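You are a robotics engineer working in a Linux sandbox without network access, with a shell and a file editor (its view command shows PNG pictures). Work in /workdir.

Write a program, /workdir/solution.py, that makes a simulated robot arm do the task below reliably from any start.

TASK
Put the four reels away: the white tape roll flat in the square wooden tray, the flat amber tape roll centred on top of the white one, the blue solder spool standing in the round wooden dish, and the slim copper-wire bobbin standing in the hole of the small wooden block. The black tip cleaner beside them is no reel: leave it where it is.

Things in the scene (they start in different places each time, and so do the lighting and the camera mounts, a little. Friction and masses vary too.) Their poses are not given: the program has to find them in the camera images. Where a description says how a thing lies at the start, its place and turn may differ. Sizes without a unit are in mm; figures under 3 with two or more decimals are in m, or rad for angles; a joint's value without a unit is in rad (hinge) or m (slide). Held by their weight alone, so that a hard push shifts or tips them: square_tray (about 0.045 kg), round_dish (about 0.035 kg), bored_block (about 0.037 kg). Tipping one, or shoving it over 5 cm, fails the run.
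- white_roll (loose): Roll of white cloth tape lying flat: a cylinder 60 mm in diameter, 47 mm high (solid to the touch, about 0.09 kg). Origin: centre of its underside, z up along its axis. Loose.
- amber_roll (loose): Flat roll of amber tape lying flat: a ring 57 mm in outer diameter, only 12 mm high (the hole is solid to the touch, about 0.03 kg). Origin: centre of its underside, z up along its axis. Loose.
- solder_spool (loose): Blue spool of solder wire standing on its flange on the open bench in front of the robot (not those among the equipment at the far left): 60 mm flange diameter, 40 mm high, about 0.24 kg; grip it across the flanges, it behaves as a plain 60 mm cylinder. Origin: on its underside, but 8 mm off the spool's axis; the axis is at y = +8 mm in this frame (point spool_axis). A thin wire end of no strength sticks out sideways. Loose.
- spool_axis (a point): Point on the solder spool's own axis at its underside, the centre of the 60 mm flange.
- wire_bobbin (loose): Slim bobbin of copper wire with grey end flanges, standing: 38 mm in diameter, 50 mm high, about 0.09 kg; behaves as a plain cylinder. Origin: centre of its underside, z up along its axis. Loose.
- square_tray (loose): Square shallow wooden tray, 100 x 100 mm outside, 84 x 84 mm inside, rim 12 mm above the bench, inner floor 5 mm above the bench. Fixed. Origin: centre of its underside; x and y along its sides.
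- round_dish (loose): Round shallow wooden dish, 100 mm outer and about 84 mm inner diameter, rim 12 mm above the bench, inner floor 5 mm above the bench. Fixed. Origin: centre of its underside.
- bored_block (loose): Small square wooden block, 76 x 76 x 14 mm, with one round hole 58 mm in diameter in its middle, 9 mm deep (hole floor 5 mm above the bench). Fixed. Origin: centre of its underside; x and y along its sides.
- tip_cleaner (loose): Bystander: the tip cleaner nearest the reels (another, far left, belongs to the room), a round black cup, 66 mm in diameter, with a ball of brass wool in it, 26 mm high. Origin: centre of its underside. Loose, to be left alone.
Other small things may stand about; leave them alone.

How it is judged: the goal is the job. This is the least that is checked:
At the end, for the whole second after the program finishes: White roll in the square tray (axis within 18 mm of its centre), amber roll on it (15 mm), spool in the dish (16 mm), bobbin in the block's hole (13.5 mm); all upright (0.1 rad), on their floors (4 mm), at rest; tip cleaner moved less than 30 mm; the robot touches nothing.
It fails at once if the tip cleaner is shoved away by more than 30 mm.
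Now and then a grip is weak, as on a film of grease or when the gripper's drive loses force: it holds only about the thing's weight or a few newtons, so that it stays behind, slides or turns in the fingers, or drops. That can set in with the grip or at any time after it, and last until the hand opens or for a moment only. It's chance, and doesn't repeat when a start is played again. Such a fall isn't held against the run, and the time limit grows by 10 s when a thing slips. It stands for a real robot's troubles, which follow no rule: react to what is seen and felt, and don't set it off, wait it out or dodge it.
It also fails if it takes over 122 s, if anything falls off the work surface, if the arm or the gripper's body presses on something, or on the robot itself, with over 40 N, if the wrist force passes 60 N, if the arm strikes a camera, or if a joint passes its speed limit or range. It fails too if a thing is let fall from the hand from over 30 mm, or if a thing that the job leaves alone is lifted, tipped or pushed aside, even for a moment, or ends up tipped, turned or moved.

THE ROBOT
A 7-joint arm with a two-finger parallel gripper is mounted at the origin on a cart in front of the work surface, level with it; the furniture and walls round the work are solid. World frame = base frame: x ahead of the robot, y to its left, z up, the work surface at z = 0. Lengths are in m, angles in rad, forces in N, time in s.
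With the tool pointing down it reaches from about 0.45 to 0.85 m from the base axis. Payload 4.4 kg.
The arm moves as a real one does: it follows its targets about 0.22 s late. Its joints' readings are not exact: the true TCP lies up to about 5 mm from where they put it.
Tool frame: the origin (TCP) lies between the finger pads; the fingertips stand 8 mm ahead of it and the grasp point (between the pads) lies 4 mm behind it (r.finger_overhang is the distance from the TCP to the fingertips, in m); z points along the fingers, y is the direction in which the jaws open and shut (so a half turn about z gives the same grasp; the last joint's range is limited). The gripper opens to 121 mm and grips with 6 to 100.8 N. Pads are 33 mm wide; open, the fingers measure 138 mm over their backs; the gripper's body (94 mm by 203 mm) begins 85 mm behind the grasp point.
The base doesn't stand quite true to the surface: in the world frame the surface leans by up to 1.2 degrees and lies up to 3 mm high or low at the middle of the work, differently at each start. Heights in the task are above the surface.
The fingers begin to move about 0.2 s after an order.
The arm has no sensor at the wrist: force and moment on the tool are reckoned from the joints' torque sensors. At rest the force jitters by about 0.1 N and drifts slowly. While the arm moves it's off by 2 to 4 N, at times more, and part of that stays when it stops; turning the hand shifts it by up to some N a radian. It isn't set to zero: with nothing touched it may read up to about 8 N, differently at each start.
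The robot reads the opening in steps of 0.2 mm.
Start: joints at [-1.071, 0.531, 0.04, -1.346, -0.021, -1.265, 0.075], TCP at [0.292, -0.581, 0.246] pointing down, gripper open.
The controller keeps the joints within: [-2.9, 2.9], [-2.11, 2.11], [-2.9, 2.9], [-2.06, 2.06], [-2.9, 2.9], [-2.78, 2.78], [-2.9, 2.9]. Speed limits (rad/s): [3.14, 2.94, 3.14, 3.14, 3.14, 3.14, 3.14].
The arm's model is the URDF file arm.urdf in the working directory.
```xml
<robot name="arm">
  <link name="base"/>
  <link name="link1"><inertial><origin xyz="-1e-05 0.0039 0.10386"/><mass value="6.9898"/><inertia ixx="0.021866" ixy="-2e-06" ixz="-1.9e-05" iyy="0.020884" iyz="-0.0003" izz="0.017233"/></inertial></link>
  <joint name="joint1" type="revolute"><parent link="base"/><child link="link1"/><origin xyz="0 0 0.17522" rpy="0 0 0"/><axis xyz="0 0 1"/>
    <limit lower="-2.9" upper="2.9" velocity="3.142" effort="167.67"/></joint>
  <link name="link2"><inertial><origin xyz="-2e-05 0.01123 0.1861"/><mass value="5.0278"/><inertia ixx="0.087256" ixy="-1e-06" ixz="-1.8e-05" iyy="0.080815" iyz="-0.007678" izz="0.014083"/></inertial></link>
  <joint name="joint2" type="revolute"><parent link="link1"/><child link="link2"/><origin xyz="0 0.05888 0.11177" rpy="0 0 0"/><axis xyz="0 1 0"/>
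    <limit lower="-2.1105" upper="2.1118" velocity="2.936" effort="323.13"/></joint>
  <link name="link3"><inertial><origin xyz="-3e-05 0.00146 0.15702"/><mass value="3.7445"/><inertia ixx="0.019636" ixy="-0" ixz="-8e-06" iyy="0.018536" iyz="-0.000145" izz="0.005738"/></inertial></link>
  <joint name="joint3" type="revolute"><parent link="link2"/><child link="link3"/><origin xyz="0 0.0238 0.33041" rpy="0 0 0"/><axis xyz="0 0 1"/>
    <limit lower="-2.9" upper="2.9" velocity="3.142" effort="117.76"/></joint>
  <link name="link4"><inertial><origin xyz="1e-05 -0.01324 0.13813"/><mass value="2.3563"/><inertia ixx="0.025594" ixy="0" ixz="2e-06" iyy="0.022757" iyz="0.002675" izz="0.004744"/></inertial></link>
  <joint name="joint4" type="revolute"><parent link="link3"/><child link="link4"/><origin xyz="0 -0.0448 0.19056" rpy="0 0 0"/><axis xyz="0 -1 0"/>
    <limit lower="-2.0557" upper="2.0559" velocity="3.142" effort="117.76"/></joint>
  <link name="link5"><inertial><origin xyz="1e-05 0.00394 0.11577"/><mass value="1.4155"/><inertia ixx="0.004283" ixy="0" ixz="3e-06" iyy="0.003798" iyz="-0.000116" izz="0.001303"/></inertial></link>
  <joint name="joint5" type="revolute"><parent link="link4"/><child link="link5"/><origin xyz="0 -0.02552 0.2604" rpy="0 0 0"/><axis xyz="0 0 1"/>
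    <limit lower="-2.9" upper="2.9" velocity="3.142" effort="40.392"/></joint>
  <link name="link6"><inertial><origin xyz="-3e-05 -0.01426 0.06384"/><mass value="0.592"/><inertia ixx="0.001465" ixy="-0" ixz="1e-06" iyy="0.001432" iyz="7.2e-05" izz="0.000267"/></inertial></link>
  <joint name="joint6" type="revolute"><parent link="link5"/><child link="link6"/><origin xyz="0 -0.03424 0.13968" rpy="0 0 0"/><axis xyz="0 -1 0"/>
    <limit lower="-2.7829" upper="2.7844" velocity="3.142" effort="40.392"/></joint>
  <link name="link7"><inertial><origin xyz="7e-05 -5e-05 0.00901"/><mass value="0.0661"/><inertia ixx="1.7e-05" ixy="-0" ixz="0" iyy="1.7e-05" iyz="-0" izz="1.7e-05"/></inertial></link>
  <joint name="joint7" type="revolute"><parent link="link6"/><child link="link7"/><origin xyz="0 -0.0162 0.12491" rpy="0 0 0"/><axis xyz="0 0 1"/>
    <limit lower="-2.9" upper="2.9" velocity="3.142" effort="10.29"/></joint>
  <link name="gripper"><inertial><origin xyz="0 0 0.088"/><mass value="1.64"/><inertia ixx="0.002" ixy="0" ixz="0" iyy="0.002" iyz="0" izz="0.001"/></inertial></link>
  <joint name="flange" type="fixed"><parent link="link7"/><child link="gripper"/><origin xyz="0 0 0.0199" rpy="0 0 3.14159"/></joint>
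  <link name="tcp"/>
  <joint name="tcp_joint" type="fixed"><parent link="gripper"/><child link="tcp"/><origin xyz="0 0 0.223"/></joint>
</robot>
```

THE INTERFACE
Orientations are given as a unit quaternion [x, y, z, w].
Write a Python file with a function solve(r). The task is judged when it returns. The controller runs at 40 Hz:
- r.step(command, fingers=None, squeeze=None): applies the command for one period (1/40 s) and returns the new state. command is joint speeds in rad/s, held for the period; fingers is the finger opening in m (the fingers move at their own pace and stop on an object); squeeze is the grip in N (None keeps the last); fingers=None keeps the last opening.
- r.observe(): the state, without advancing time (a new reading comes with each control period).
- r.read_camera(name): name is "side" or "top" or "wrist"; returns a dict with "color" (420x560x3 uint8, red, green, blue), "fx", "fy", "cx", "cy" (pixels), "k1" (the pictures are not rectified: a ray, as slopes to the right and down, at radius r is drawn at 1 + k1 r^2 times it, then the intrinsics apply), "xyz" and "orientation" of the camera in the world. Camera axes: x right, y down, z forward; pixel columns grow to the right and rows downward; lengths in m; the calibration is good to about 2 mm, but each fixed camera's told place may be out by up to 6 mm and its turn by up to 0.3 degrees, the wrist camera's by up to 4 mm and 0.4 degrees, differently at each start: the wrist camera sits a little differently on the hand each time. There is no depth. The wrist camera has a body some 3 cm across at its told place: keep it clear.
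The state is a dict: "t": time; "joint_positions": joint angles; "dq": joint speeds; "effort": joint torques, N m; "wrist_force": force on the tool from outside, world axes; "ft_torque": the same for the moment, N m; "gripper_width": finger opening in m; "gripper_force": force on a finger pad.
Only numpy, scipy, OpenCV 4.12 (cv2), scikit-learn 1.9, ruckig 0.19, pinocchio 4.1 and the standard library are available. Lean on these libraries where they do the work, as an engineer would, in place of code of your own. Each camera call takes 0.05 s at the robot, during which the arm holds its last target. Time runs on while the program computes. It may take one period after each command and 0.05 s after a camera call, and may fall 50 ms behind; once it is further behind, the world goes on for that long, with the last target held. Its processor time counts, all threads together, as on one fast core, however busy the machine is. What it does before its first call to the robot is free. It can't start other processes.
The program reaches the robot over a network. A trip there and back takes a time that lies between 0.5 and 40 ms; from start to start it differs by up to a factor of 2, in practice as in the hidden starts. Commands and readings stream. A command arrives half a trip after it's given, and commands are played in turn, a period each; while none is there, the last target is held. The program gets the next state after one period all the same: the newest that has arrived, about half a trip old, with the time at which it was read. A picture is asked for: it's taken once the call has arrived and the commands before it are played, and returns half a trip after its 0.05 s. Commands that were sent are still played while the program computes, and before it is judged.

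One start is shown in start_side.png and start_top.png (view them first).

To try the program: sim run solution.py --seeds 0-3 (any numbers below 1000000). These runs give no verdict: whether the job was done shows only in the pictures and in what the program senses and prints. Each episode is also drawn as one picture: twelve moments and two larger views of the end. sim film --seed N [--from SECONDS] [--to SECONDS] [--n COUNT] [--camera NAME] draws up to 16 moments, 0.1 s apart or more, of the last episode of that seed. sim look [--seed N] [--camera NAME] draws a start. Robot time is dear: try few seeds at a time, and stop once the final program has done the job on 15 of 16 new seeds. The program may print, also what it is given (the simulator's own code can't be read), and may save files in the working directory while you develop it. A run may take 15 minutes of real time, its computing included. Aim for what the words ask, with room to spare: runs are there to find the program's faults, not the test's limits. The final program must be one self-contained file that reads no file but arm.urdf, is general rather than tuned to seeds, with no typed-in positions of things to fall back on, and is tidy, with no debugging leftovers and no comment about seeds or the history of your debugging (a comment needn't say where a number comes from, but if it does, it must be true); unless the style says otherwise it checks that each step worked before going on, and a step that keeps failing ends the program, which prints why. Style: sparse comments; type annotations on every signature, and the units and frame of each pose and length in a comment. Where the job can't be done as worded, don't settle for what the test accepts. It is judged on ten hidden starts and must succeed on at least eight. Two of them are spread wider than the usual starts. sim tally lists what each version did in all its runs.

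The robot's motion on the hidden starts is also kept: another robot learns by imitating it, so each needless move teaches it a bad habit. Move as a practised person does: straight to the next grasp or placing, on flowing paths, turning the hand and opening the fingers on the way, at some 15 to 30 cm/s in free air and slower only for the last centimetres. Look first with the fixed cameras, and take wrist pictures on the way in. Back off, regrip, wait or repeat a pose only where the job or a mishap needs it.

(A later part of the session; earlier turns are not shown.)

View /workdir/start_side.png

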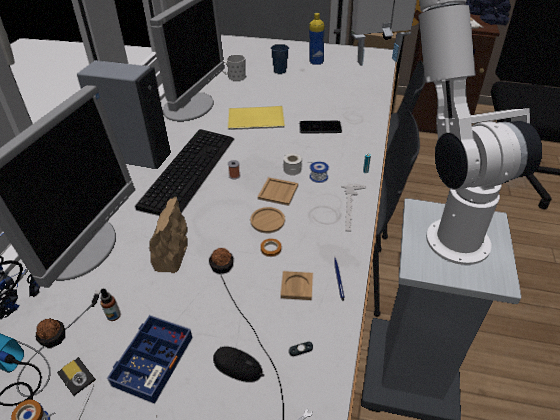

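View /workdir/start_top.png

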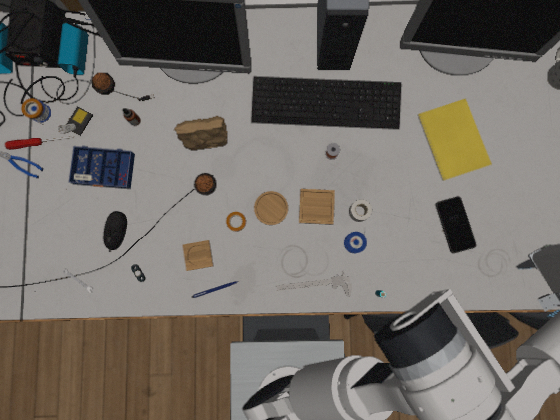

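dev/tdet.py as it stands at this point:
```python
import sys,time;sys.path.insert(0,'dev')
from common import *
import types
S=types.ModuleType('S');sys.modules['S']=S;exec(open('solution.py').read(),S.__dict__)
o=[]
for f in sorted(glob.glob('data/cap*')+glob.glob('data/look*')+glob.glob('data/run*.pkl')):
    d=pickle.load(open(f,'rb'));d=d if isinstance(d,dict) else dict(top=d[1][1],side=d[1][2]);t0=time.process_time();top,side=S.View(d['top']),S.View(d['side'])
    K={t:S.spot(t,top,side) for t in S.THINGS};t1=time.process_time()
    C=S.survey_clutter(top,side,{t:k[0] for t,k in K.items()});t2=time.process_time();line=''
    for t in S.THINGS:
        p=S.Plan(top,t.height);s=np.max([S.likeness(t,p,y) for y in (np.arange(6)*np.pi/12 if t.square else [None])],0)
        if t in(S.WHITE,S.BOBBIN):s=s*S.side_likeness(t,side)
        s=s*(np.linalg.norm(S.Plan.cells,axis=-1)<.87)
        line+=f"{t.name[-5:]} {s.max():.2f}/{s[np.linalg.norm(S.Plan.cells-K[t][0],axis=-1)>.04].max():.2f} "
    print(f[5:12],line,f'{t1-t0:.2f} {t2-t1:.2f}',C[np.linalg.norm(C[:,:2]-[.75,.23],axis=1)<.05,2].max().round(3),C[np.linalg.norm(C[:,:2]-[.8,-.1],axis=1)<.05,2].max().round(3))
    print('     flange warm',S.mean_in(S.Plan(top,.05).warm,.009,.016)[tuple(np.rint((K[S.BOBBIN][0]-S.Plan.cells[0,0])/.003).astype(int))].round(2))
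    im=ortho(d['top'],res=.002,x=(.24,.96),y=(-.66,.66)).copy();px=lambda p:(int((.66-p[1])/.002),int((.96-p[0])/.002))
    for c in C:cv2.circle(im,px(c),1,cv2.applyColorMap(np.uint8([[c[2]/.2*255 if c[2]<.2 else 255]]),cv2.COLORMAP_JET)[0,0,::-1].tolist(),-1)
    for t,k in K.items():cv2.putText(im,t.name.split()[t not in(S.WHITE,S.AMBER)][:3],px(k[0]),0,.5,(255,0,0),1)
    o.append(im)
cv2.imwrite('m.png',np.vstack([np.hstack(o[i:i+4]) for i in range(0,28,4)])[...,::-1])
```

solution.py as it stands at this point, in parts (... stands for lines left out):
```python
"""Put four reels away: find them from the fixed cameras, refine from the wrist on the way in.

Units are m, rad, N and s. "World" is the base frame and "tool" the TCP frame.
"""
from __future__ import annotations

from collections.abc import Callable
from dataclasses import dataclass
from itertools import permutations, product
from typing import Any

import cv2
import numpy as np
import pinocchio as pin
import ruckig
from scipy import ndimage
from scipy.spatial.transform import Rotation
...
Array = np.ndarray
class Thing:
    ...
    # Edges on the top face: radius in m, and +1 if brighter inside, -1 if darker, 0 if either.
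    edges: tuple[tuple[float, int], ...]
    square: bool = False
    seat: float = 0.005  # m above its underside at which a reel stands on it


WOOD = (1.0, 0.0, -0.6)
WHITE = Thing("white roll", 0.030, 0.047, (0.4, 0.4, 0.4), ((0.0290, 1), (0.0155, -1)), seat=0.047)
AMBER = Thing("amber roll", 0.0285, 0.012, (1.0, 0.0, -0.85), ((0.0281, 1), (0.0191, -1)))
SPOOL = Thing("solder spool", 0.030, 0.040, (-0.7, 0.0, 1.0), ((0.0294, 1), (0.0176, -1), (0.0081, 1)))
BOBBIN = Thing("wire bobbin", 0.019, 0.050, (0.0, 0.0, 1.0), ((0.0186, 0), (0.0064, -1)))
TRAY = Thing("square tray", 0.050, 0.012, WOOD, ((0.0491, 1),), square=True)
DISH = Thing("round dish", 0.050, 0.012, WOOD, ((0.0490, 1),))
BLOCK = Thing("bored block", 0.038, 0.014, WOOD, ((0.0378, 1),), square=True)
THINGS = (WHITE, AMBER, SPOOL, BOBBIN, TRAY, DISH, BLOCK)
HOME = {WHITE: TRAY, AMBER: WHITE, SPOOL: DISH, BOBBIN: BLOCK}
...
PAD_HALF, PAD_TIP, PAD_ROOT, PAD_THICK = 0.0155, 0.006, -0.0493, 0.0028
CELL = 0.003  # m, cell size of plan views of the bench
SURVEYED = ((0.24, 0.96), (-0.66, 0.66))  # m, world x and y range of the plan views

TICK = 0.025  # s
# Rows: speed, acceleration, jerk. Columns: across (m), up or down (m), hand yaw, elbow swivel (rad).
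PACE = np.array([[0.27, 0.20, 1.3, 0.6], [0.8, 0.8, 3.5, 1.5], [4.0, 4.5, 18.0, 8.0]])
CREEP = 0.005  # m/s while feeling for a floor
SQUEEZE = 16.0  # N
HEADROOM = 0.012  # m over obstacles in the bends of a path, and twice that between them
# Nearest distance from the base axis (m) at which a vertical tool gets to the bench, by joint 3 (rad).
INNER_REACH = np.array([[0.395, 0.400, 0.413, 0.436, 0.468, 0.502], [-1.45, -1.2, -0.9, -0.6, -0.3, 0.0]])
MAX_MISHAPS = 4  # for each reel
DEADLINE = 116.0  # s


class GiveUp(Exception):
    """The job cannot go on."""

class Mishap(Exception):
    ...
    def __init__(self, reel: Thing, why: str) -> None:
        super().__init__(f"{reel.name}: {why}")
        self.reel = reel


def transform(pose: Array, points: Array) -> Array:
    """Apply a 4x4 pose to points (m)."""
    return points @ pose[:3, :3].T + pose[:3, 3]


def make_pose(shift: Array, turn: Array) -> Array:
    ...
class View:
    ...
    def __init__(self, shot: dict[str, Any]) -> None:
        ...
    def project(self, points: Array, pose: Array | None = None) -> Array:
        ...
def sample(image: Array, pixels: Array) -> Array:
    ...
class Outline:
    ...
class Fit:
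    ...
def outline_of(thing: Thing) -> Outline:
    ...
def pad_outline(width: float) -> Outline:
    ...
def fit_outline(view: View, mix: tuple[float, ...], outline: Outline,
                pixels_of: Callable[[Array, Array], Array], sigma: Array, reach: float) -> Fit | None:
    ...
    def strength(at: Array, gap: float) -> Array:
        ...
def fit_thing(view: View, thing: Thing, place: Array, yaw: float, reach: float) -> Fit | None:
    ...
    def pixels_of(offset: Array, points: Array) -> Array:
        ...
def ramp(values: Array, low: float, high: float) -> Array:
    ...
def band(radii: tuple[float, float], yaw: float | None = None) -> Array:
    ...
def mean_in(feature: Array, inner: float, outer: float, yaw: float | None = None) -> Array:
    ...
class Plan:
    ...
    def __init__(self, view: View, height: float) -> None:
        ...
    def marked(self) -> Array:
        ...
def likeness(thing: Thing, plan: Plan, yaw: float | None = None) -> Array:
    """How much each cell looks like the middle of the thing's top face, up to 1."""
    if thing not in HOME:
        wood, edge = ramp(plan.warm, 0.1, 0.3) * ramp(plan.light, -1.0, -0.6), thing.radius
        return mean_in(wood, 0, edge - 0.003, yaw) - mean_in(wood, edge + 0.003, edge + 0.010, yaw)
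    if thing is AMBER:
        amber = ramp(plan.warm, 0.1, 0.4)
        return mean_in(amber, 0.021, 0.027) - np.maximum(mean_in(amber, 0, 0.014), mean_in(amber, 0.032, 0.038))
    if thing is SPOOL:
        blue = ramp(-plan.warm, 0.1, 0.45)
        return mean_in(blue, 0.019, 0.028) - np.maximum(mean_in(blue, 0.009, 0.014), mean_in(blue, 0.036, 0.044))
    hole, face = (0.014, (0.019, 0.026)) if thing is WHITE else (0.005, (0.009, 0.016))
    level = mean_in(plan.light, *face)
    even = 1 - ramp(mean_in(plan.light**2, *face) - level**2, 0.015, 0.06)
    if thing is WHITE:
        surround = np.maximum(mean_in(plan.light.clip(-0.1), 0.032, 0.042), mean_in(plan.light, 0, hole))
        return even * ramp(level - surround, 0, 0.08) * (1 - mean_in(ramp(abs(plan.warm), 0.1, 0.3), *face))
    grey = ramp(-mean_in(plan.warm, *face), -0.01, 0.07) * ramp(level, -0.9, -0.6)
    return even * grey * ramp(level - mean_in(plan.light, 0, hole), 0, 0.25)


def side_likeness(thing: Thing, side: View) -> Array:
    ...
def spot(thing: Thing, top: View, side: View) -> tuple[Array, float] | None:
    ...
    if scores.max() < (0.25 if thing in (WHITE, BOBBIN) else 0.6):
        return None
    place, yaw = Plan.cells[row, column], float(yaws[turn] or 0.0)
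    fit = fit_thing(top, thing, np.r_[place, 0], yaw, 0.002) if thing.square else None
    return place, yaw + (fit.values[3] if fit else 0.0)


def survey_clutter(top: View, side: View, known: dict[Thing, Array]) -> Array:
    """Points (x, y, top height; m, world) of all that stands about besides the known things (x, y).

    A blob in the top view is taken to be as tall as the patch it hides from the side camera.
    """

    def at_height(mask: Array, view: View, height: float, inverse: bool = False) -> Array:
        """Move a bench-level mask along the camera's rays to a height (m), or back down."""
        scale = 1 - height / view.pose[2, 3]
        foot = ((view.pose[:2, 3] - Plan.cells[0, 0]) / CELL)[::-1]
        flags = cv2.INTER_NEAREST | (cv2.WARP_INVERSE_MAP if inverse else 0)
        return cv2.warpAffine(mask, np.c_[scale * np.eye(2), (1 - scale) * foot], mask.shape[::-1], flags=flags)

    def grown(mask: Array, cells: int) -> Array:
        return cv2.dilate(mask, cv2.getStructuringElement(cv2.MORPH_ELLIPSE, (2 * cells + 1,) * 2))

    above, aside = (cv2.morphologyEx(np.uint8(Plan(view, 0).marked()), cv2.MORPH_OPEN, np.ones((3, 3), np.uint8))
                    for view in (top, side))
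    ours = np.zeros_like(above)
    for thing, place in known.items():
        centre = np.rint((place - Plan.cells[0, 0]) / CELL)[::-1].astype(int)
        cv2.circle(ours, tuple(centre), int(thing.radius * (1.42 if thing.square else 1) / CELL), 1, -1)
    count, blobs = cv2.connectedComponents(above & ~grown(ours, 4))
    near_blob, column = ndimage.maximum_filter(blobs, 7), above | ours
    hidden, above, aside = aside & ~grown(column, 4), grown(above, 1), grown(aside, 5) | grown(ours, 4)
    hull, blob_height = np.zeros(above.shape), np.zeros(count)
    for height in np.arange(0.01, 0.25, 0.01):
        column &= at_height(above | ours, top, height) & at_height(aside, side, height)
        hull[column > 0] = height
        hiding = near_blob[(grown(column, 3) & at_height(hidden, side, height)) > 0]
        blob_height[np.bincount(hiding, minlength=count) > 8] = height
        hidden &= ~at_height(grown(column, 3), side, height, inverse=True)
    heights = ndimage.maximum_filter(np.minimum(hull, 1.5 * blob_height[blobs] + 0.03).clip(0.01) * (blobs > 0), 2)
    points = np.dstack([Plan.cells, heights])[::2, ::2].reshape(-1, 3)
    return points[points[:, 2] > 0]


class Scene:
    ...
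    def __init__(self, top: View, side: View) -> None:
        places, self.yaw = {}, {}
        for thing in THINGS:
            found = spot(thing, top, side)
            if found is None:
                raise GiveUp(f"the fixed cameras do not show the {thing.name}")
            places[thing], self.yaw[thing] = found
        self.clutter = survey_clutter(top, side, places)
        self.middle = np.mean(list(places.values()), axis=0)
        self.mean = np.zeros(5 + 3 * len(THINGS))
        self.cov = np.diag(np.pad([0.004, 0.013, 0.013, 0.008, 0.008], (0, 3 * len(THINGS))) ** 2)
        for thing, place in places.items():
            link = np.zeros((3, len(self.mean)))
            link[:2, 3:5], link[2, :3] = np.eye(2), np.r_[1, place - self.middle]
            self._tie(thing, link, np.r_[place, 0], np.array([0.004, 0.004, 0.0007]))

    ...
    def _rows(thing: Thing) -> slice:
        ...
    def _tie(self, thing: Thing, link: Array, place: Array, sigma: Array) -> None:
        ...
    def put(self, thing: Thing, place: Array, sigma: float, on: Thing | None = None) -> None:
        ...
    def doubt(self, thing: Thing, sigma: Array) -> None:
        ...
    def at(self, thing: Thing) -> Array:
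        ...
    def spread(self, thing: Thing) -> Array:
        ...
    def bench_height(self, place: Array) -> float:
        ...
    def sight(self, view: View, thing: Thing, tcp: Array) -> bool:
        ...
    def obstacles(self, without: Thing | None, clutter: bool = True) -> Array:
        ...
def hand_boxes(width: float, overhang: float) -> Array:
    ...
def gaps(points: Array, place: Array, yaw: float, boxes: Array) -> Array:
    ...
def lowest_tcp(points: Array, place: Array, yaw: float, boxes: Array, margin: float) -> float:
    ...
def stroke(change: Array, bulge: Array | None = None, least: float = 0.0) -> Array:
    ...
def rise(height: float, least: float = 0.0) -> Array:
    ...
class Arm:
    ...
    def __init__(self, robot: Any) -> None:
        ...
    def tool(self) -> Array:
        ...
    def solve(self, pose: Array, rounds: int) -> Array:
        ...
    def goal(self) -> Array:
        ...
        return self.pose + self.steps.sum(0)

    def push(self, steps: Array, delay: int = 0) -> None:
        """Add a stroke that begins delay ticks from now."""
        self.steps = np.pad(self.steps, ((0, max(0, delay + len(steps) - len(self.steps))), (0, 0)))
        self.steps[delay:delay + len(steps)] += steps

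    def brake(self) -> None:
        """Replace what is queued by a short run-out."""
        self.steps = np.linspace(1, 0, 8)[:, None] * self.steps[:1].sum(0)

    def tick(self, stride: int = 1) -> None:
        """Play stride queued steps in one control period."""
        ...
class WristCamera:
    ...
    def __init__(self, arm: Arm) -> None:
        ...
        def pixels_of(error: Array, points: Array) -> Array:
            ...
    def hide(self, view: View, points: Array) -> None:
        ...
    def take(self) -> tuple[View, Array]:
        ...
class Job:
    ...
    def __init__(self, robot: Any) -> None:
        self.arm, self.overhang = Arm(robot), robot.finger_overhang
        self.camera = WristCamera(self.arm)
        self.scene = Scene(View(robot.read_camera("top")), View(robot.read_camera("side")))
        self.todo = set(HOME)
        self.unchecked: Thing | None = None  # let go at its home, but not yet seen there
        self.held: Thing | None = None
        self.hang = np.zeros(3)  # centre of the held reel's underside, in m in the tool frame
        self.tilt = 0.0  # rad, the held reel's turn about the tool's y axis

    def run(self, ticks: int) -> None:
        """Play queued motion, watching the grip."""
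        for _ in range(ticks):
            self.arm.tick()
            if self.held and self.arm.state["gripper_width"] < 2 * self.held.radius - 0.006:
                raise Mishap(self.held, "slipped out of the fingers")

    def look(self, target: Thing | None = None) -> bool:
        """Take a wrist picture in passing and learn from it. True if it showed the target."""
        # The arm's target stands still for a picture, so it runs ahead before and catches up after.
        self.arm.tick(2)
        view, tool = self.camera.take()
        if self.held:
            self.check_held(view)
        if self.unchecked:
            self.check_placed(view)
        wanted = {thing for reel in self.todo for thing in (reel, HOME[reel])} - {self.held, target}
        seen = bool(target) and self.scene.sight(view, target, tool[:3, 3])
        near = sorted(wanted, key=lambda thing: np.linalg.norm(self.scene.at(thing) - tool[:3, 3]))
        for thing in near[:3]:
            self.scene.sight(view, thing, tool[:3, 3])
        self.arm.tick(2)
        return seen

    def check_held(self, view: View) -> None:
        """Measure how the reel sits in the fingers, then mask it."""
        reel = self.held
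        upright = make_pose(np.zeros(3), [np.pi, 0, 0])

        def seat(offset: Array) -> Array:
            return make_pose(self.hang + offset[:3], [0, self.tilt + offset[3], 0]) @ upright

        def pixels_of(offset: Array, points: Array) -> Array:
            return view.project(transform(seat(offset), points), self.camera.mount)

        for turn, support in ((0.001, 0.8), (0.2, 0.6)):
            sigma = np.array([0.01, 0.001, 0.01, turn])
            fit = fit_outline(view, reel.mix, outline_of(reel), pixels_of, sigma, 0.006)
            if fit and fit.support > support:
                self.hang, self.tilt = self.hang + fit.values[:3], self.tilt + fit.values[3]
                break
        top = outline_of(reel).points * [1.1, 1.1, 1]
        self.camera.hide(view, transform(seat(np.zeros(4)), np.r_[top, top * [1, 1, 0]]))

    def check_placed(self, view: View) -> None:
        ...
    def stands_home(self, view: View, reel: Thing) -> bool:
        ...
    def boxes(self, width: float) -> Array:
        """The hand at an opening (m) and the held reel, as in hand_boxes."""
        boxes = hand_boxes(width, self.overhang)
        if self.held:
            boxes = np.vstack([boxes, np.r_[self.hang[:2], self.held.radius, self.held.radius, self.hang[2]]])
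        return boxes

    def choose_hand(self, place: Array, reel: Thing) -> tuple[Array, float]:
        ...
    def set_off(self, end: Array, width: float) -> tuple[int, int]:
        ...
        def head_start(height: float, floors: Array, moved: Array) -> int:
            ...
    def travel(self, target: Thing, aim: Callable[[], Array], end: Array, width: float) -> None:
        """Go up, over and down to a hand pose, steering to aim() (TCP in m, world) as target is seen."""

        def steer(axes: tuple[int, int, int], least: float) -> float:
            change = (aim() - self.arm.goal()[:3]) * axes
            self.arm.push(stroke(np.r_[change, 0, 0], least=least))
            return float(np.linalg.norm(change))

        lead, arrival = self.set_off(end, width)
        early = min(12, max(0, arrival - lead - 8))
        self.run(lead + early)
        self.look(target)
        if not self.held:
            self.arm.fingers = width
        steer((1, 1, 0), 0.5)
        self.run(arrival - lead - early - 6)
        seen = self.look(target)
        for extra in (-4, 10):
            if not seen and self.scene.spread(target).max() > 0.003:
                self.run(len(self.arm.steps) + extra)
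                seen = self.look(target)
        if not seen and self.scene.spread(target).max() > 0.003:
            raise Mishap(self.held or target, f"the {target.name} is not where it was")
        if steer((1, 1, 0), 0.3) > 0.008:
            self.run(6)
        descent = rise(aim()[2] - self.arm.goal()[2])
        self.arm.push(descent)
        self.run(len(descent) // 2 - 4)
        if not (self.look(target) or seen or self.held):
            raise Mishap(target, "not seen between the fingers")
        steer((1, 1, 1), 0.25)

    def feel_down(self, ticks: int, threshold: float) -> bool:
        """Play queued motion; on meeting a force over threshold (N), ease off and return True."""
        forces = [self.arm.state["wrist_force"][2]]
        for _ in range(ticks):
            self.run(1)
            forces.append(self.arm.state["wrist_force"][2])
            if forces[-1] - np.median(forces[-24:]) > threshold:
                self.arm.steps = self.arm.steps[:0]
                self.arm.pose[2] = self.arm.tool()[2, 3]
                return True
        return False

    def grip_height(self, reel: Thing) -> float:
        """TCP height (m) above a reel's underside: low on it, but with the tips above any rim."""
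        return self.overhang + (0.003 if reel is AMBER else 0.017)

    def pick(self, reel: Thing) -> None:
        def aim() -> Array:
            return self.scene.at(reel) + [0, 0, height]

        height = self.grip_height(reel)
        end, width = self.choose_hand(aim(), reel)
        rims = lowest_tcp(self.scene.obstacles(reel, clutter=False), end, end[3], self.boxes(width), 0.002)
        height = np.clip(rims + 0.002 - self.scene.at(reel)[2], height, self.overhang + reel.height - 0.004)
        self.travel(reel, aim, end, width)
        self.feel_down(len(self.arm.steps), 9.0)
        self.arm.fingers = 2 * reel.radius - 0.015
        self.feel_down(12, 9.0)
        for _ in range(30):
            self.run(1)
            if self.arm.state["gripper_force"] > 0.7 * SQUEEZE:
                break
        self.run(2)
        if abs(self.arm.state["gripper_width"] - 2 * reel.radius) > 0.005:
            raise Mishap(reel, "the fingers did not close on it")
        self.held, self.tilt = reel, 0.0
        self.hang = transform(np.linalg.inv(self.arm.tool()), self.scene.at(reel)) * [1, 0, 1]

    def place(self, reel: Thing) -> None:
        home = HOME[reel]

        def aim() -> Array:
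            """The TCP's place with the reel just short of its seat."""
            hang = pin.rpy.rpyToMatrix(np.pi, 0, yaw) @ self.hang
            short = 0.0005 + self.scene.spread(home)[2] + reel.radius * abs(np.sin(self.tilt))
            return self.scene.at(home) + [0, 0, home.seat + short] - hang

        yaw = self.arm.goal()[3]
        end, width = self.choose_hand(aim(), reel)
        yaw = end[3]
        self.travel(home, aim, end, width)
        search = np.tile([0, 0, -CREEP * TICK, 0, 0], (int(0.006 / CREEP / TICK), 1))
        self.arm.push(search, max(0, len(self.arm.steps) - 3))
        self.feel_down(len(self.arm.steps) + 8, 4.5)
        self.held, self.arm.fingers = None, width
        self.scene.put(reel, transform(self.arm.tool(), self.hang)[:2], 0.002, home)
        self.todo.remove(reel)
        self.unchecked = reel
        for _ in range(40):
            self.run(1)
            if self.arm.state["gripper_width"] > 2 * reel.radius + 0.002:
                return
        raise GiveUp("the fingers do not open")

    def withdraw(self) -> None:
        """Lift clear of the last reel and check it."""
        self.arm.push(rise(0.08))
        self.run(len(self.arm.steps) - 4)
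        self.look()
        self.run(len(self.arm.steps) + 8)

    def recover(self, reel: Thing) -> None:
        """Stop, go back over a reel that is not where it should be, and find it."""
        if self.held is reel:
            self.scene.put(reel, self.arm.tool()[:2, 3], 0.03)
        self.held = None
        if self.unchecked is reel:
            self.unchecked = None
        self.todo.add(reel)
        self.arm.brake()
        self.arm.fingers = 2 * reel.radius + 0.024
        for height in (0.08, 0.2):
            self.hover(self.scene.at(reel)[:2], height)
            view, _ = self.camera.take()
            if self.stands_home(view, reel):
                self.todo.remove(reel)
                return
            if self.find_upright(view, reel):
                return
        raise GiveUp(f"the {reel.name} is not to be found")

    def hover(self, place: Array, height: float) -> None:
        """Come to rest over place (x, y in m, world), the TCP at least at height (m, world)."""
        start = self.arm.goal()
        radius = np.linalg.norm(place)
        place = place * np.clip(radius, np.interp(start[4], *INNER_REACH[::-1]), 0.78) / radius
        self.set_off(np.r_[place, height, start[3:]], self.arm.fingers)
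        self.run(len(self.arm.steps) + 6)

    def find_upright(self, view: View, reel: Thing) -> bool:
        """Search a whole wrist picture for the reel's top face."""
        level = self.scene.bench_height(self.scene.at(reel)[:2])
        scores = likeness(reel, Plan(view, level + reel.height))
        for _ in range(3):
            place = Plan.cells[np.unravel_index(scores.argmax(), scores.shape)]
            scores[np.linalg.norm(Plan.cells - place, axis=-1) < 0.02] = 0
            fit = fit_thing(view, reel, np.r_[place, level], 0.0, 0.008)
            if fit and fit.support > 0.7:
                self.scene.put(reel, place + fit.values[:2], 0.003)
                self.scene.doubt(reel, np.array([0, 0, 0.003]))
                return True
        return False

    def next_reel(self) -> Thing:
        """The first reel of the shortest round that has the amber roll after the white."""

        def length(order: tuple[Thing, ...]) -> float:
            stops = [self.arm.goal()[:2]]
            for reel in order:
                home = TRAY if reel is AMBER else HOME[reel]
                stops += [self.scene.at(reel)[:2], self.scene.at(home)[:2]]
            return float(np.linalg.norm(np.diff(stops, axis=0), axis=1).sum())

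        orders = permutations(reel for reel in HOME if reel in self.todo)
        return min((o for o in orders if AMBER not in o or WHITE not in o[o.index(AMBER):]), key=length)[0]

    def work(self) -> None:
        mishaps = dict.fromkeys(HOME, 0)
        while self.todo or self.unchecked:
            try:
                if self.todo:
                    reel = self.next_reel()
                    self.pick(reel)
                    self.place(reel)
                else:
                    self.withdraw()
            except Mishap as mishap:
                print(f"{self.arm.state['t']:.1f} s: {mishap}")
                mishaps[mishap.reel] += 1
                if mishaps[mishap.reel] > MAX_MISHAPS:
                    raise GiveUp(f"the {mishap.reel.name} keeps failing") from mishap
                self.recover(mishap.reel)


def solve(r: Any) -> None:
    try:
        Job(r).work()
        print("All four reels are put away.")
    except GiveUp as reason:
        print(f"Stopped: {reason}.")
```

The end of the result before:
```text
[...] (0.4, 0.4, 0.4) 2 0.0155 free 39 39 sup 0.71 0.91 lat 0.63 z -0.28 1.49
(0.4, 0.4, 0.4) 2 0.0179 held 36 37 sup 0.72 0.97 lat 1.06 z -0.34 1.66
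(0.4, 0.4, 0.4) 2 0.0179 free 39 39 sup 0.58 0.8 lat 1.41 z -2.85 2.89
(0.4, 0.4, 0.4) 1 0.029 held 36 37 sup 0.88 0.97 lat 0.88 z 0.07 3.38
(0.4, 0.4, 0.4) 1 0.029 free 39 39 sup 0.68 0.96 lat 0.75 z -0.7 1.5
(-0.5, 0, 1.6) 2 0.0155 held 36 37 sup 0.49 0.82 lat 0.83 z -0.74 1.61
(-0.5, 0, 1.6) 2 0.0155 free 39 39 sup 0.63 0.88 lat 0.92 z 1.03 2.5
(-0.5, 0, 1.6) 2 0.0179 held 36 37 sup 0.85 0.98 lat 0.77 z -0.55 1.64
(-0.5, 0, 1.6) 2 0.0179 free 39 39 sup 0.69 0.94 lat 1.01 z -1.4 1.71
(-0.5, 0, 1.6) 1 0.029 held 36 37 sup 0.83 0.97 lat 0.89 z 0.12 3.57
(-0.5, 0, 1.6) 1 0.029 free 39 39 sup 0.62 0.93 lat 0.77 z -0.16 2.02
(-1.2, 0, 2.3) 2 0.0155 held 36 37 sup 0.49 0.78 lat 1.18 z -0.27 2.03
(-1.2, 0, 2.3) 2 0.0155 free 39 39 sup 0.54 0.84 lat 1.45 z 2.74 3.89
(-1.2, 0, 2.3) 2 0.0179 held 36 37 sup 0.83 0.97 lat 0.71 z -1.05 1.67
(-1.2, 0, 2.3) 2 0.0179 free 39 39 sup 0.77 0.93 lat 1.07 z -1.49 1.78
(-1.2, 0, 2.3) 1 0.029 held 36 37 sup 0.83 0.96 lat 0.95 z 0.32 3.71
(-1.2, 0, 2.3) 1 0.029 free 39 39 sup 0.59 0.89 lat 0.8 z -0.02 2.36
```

```bash
cd /workdir; python3 - <<'E'
s=open('solution.py').read()
def rep(a,b):
    global s
    assert s.count(a)==1,(s.count(a),a)
    s=s.replace(a,b)
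def between(a,b,new):
    global s
    i=s.index(a);j=s.index(b,i);s=s[:i]+new+s[j:]
rep("(0.4, 0.4, 0.4), ((0.0290, 1), (0.0155, -1))","(-0.5, 0.0, 1.6), ((0.0290, 1), (0.0178, -1))")
rep("ramp(-mean_in(plan.warm, *face), -0.01, 0.07)","ramp(-mean_in(plan.warm, *face), -0.15, -0.02)")
rep("SQUEEZE = 16.0","SQUEEZE = 14.0");rep("MAX_MISHAPS = 4","MAX_MISHAPS = 5")
rep('''        self.reel = reel


''','''        self.reel = reel


class WeakGrip(Mishap):
    """The grip gave way before the reel had left its place."""


''')
between("def spot(","def survey_clutter",'''def peaks(scores: Array, count: int) -> Iterator[tuple[Array, float]]:
    """The best separate cells of a plan-view score: place (x, y in m, world) and score."""
    scores = scores * (np.linalg.norm(Plan.cells, axis=-1) < 0.87)
    for _ in range(count):
        place = Plan.cells[np.unravel_index(scores.argmax(), scores.shape)]
        yield place, float(scores.max())
        scores[np.linalg.norm(Plan.cells - place, axis=-1) < 0.02] = 0


def spot(thing: Thing, top: View, side: View) -> tuple[Array, float]:
    """Place (x, y in m, world) and yaw (rad) of a thing from the fixed cameras."""
    plan, options = Plan(top, thing.height), []
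    if thing in (WHITE, BOBBIN):  # much like the bench from above, so the side camera must agree
        for place, score in peaks(likeness(thing, plan) * side_likeness(thing, side), 3):
            fit = fit_thing(side, thing, np.r_[place, 0], 0.0, 0.015)
            options.append((score * (1 + 3 * (fit.support if fit else 0.0)), place, 0.0))
    else:
        for yaw in np.arange(6 if thing.square else 1) * np.pi / 12:
            place, score = next(peaks(likeness(thing, plan, yaw if thing.square else None), 1))
            options.append((score, place, yaw))
    score, place, yaw = max(options, key=lambda option: option[0])
    if score < 0.5:
        raise GiveUp(f"the fixed cameras do not show the {thing.name}")
    fit = fit_thing(top, thing, np.r_[place, 0], yaw, 0.002) if thing.square else None
    return place, yaw + (fit.values[3] if fit else 0.0)


''')
rep("import Callable","import Callable, Iterator")
between("            found = spot(","        self.clutter =","            places[thing], self.yaw[thing] = spot(thing, top, side)\n")
rep('''        self.tilt = 0.0  # rad, the held reel's turn about the tool's y axis
''','''        self.tilt = 0.0  # rad, the held reel's turn about the tool's y axis
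        self.lift_off: Array | None = None  # hand pose of the grip, until the hand has risen from it
''')
rep('''            if self.held and self.arm.state["gripper_width"] < 2 * self.held.radius - 0.006:
                raise Mishap(self.held, "slipped out of the fingers")
''','''            if not self.held:
                continue
            if self.arm.state["gripper_width"] < 2 * self.held.radius - 0.006:
                raise Mishap(self.held, "slipped out of the fingers")
            if self.lift_off is not None and self.arm.pose[2] > self.lift_off[2] + 0.01:
                self.lift_off = None
            if self.lift_off is not None and self.arm.state["gripper_force"] < 0.6 * SQUEEZE:
                raise WeakGrip(self.held, "the grip is weak")
''')
between("        for turn, support in","        top = outline_of(reel)",'''        best, support = None, 0.6
        for turn in (0.001, 0.2):  # a turn is only believed if it fits much better
            fit = fit_outline(view, reel.mix, outline_of(reel), pixels_of, np.array([0.01, 0.001, 0.01, turn]), 0.006)
            if fit and fit.support > support:
                best, support = fit, fit.support + 0.15
        if best:
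            self.hang, self.tilt = self.hang + best.values[:3], self.tilt + best.values[3]
''')
between("    def grip_height","    def place(self",'''    def pick(self, reel: Thing) -> None:
        def aim() -> Array:
            """The TCP's place (m, world) for the grip."""
            return self.scene.at(reel) + [0, 0, height]

        # TCP above the underside (m): low on the reel, but with the fingertips over any rim beside it.
        height = self.overhang + (0.003 if reel is AMBER else 0.017)
        end, width = self.choose_hand(aim(), reel)
        rims = lowest_tcp(self.scene.obstacles(reel, clutter=False), end, end[3], self.boxes(width), 0.002)
        height = np.clip(rims + 0.002 - self.scene.at(reel)[2], height, self.overhang + reel.height - 0.004)
        self.travel(reel, aim, end, width)
        self.grip(reel)

    def grip(self, reel: Thing) -> None:
        """Finish the way down and close the fingers on the reel."""
        self.feel_down(len(self.arm.steps), 10.0)
        self.arm.fingers = 2 * reel.radius - 0.015
        self.feel_down(12, 10.0)
        for _ in range(20):
            if self.arm.state["gripper_force"] > 0.2 * SQUEEZE:
                break
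            self.run(1)
        self.run(2)
        if abs(self.arm.state["gripper_width"] - 2 * reel.radius) > 0.005:
            raise Mishap(reel, "the fingers did not close on it")
        self.held, self.tilt, self.lift_off = reel, 0.0, self.arm.pose.copy()
        self.hang = transform(np.linalg.inv(self.arm.tool()), self.scene.at(reel)) * [1, 0, 1]

    def regrip(self, reel: Thing) -> None:
        """Call off the lift, let go and take hold again."""
        self.held, self.arm.fingers = None, 2 * reel.radius + 0.012
        self.arm.stop()
        self.arm.push(stroke(self.lift_off - self.arm.pose, least=0.4))
        self.grip(reel)

''')
between("        search = np.tile","        self.held, self.arm.fingers = None, width",'''        if not self.feel_down(len(self.arm.steps) - 3, 10.0):
            self.arm.push(np.tile([0, 0, -CREEP * TICK, 0, 0], (int(0.008 / CREEP / TICK), 1)))
            if not self.feel_down(6, 10.0):
                self.feel_down(len(self.arm.steps) + 6, 5.0)
''')
rep("                self.arm.steps = self.arm.steps[:0]\n","                self.arm.stop()\n")
rep('''    def brake(self)''','''    def stop(self) -> None:
        self.steps = self.steps[:0]

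    def brake(self)''')
between("    def recover(","    def hover(",'''    def recover(self, reel: Thing) -> None:
        """Find a reel that is not where it should be, and check what it may have struck."""
        if self.held:
            fell_at = 0.6 * self.arm.tool()[:2, 3] + 0.4 * self.arm.pose[:2]
            self.scene.put(reel, fell_at, 0.03)
        self.held, self.arm.fingers = None, 2 * reel.radius + 0.024
        self.arm.brake()
        start = self.scene.at(reel)
        near = [thing for thing in THINGS if np.linalg.norm(self.scene.at(thing) - start) < 0.11]
        for thing in near:
            self.scene.doubt(thing, np.array([0.004, 0.004, 0]))
        view = self.find(reel)
        for other in HOME:
            if other in near and other is not reel and other not in self.todo and not self.stands_home(view, other):
                view = self.find(other)

    def find(self, reel: Thing) -> View:
        """Look for a reel from over its last place, and book it as put away or not."""
        if self.unchecked is reel:
            self.unchecked = None
        for height in (0.065, 0.18):  # m, world
            self.hover(self.scene.at(reel)[:2], height)
            view, tool = self.camera.take()
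            self.scene.sight(view, HOME[reel], tool[:3, 3])
            if self.stands_home(view, reel):
                self.todo.discard(reel)
                return view
            if self.find_upright(view, reel):
                self.todo.add(reel)
                return view
        raise GiveUp(f"the {reel.name} is not seen standing anywhere near; it may have toppled or rolled off")

''')
between("        scores = likeness(reel, Plan(view","            fit = fit_thing(view, reel, np.r_[place, level]","        for place, _ in peaks(likeness(reel, Plan(view, level + reel.height)), 4):\n")
between("    def next_reel","def solve(r",'''    def next_reel(self) -> Thing:
        """The first reel of the shortest round. The amber roll comes last, so nothing passes over it."""

        def length(order: tuple[Thing, ...]) -> float:
            stops = [self.scene.at(thing) for reel in order for thing in (reel, HOME[reel])]
            path = np.array([self.arm.goal()[:3], *stops, self.scene.at(AMBER)])[:, :2]
            return float(np.linalg.norm(np.diff(path, axis=0), axis=1).sum())

        others = [reel for reel in HOME if reel in self.todo and reel is not AMBER]
        return min(permutations(others), key=length)[0] if others else AMBER

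    def work(self) -> None:
        mishaps: list[Mishap] = []
        pending = None
        while self.todo or self.unchecked or pending:
            try:
                if pending:
                    mend = self.regrip if isinstance(pending, WeakGrip) else self.recover
                    mend(pending.reel)
                    pending = None
                elif self.held:
                    self.place(self.held)
                elif self.todo:
                    self.pick(self.next_reel())
                else:
                    self.withdraw()
            except Mishap as mishap:
                print(f"{self.arm.state['t']:.1f} s, {mishap}")
                mishaps.append(mishap)
                if sum(earlier.reel is mishap.reel for earlier in mishaps) > MAX_MISHAPS:
                    raise GiveUp(f"the {mishap.reel.name} keeps failing") from mishap
                pending = mishap


''')
rep('''            raise Mishap(self.held or target, f"the {target.name} is not where it was")
''','''            if self.held:
                raise GiveUp(f"the wrist camera does not show the {target.name}")
            raise Mishap(target, "not where it was")
''')
open('solution.py','w').write(s)
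s=open('dev/tdet.py').read()
s=s.replace("    print('     flange","    0 and print('     flange").replace("glob.glob('data/run*.pkl')","glob.glob('*/run*.pkl')")
open('dev/tdet.py','w').write(s)
E
export OPENBLAS_NUM_THREADS=1; python3 dev/tdet.py | awk '{print $1,$3,$9,$18,$19}' | paste - - -; python3 dev/dry.py 6
```

View /workdir/m.png

```text
cap_0_8 0.96/0.05 1.00/0.41 0.135 0.03	cap_1_1 0.95/0.11 1.00/0.50 0.15 0.06	cap_2_4 0.87/0.06 1.00/0.29 0.135 0.03
cap_3_1 0.96/0.09 1.00/0.79 0.135 0.06	look_10 0.93/0.07 0.61/0.30 0.135 0.075	look_11 0.62/0.05 0.95/0.30 0.15 0.03
look_12 0.48/0.07 1.00/0.39 0.15 0.075	look_13 0.65/0.03 1.00/0.47 0.15 0.075	look_14 0.97/0.05 1.00/0.30 0.15 0.075
look_15 0.34/0.07 1.00/0.27 0.15 0.075	look_16 0.60/0.07 1.00/0.30 0.15 0.075	look_17 0.68/0.04 0.98/0.29 0.15 0.03
look_18 0.89/0.06 1.00/0.30 0.15 0.075	look_19 0.46/0.06 0.88/0.30 0.135 0.075	look_20 0.85/0.13 0.99/0.30 0.15 0.09
look_21 0.93/0.06 1.00/0.28 0.15 0.075	look_22 0.71/0.04 0.69/0.30 0.15 0.075	look_23 0.48/0.04 1.00/0.30 0.15 0.03
look_24 0.62/0.13 1.00/0.30 0.15 0.09	look_25 0.79/0.04 0.97/0.30 0.15 0.03	look_26 0.51/0.12 1.00/0.47 0.15 0.075
look_27 0.88/0.07 1.00/0.29 0.15 0.075	look_28 0.86/0.06 1.00/0.34 0.135 0.075	look_29 0.71/0.05 0.76/0.29 0.15 0.075
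look_30 0.96/0.08 1.00/0.51 0.135 0.075	look_31 0.85/0.08 1.00/0.38 0.135 0.075	look_32 0.41/0.08 0.98/0.30 0.15 0.075
look_33 0.76/0.06 0.57/0.30 0.15 0.09	run_340 0.59/0.07 1.00/0.66 0.15 0.075	run_376 0.84/0.06 0.96/0.30 0.225 0.105
run_792 0.97/0.08 0.59/0.30 0.135 0.075	run_882 0.68/0.03 1.00/0.83 0.15 0.09	un_4455 0.97/0.12 1.00/0.51 0.15 0.06
un_4663 0.59/0.08 1.00/0.36 0.135 0.03	un_5215 0.87/0.06 1.00/0.29 0.135 0.03	un_7153 0.95/0.05 1.00/0.40 0.135 0.03
un_8889 0.70/0.06 0.90/0.29 0.135 0.045	un_9368 0.96/0.10 1.00/0.77 0.135 0.06	
cap_0_8 26.4 maxq [1.34 1.05 0.61 2.   0.67 1.26 0.51] dq 1.74 gaps [ 0.  0. 40. 75.] zmax 0.137 sw -0.61
cap_1_1 28.7 maxq [1.07 0.96 0.5  2.   0.54 1.26 0.7 ] dq 1.39 gaps [ 0.  0. 39. 53.] zmax 0.137 sw -0.5
cap_2_4 26.0 maxq [1.07 0.97 0.64 2.   0.69 1.26 0.41] dq 1.47 gaps [  0.   0.  52. 150.] zmax 0.137 sw -0.64
cap_3_1 26.1 maxq [1.07 0.89 0.3  1.99 0.33 1.26 0.76] dq 1.37 gaps [  0.   0.  56. 144.] zmax 0.137 sw -0.3
look_10 23.5 maxq [1.07 0.95 0.65 2.   0.71 1.26 0.5 ] dq 1.83 gaps [  0.   0.  40. 143.] zmax 0.137 sw -0.65
look_11 25.7 maxq [1.07 0.84 0.42 2.   0.44 1.26 0.54] dq 1.38 gaps [  0.   0.  56. 154.] zmax 0.137 sw -0.42
```

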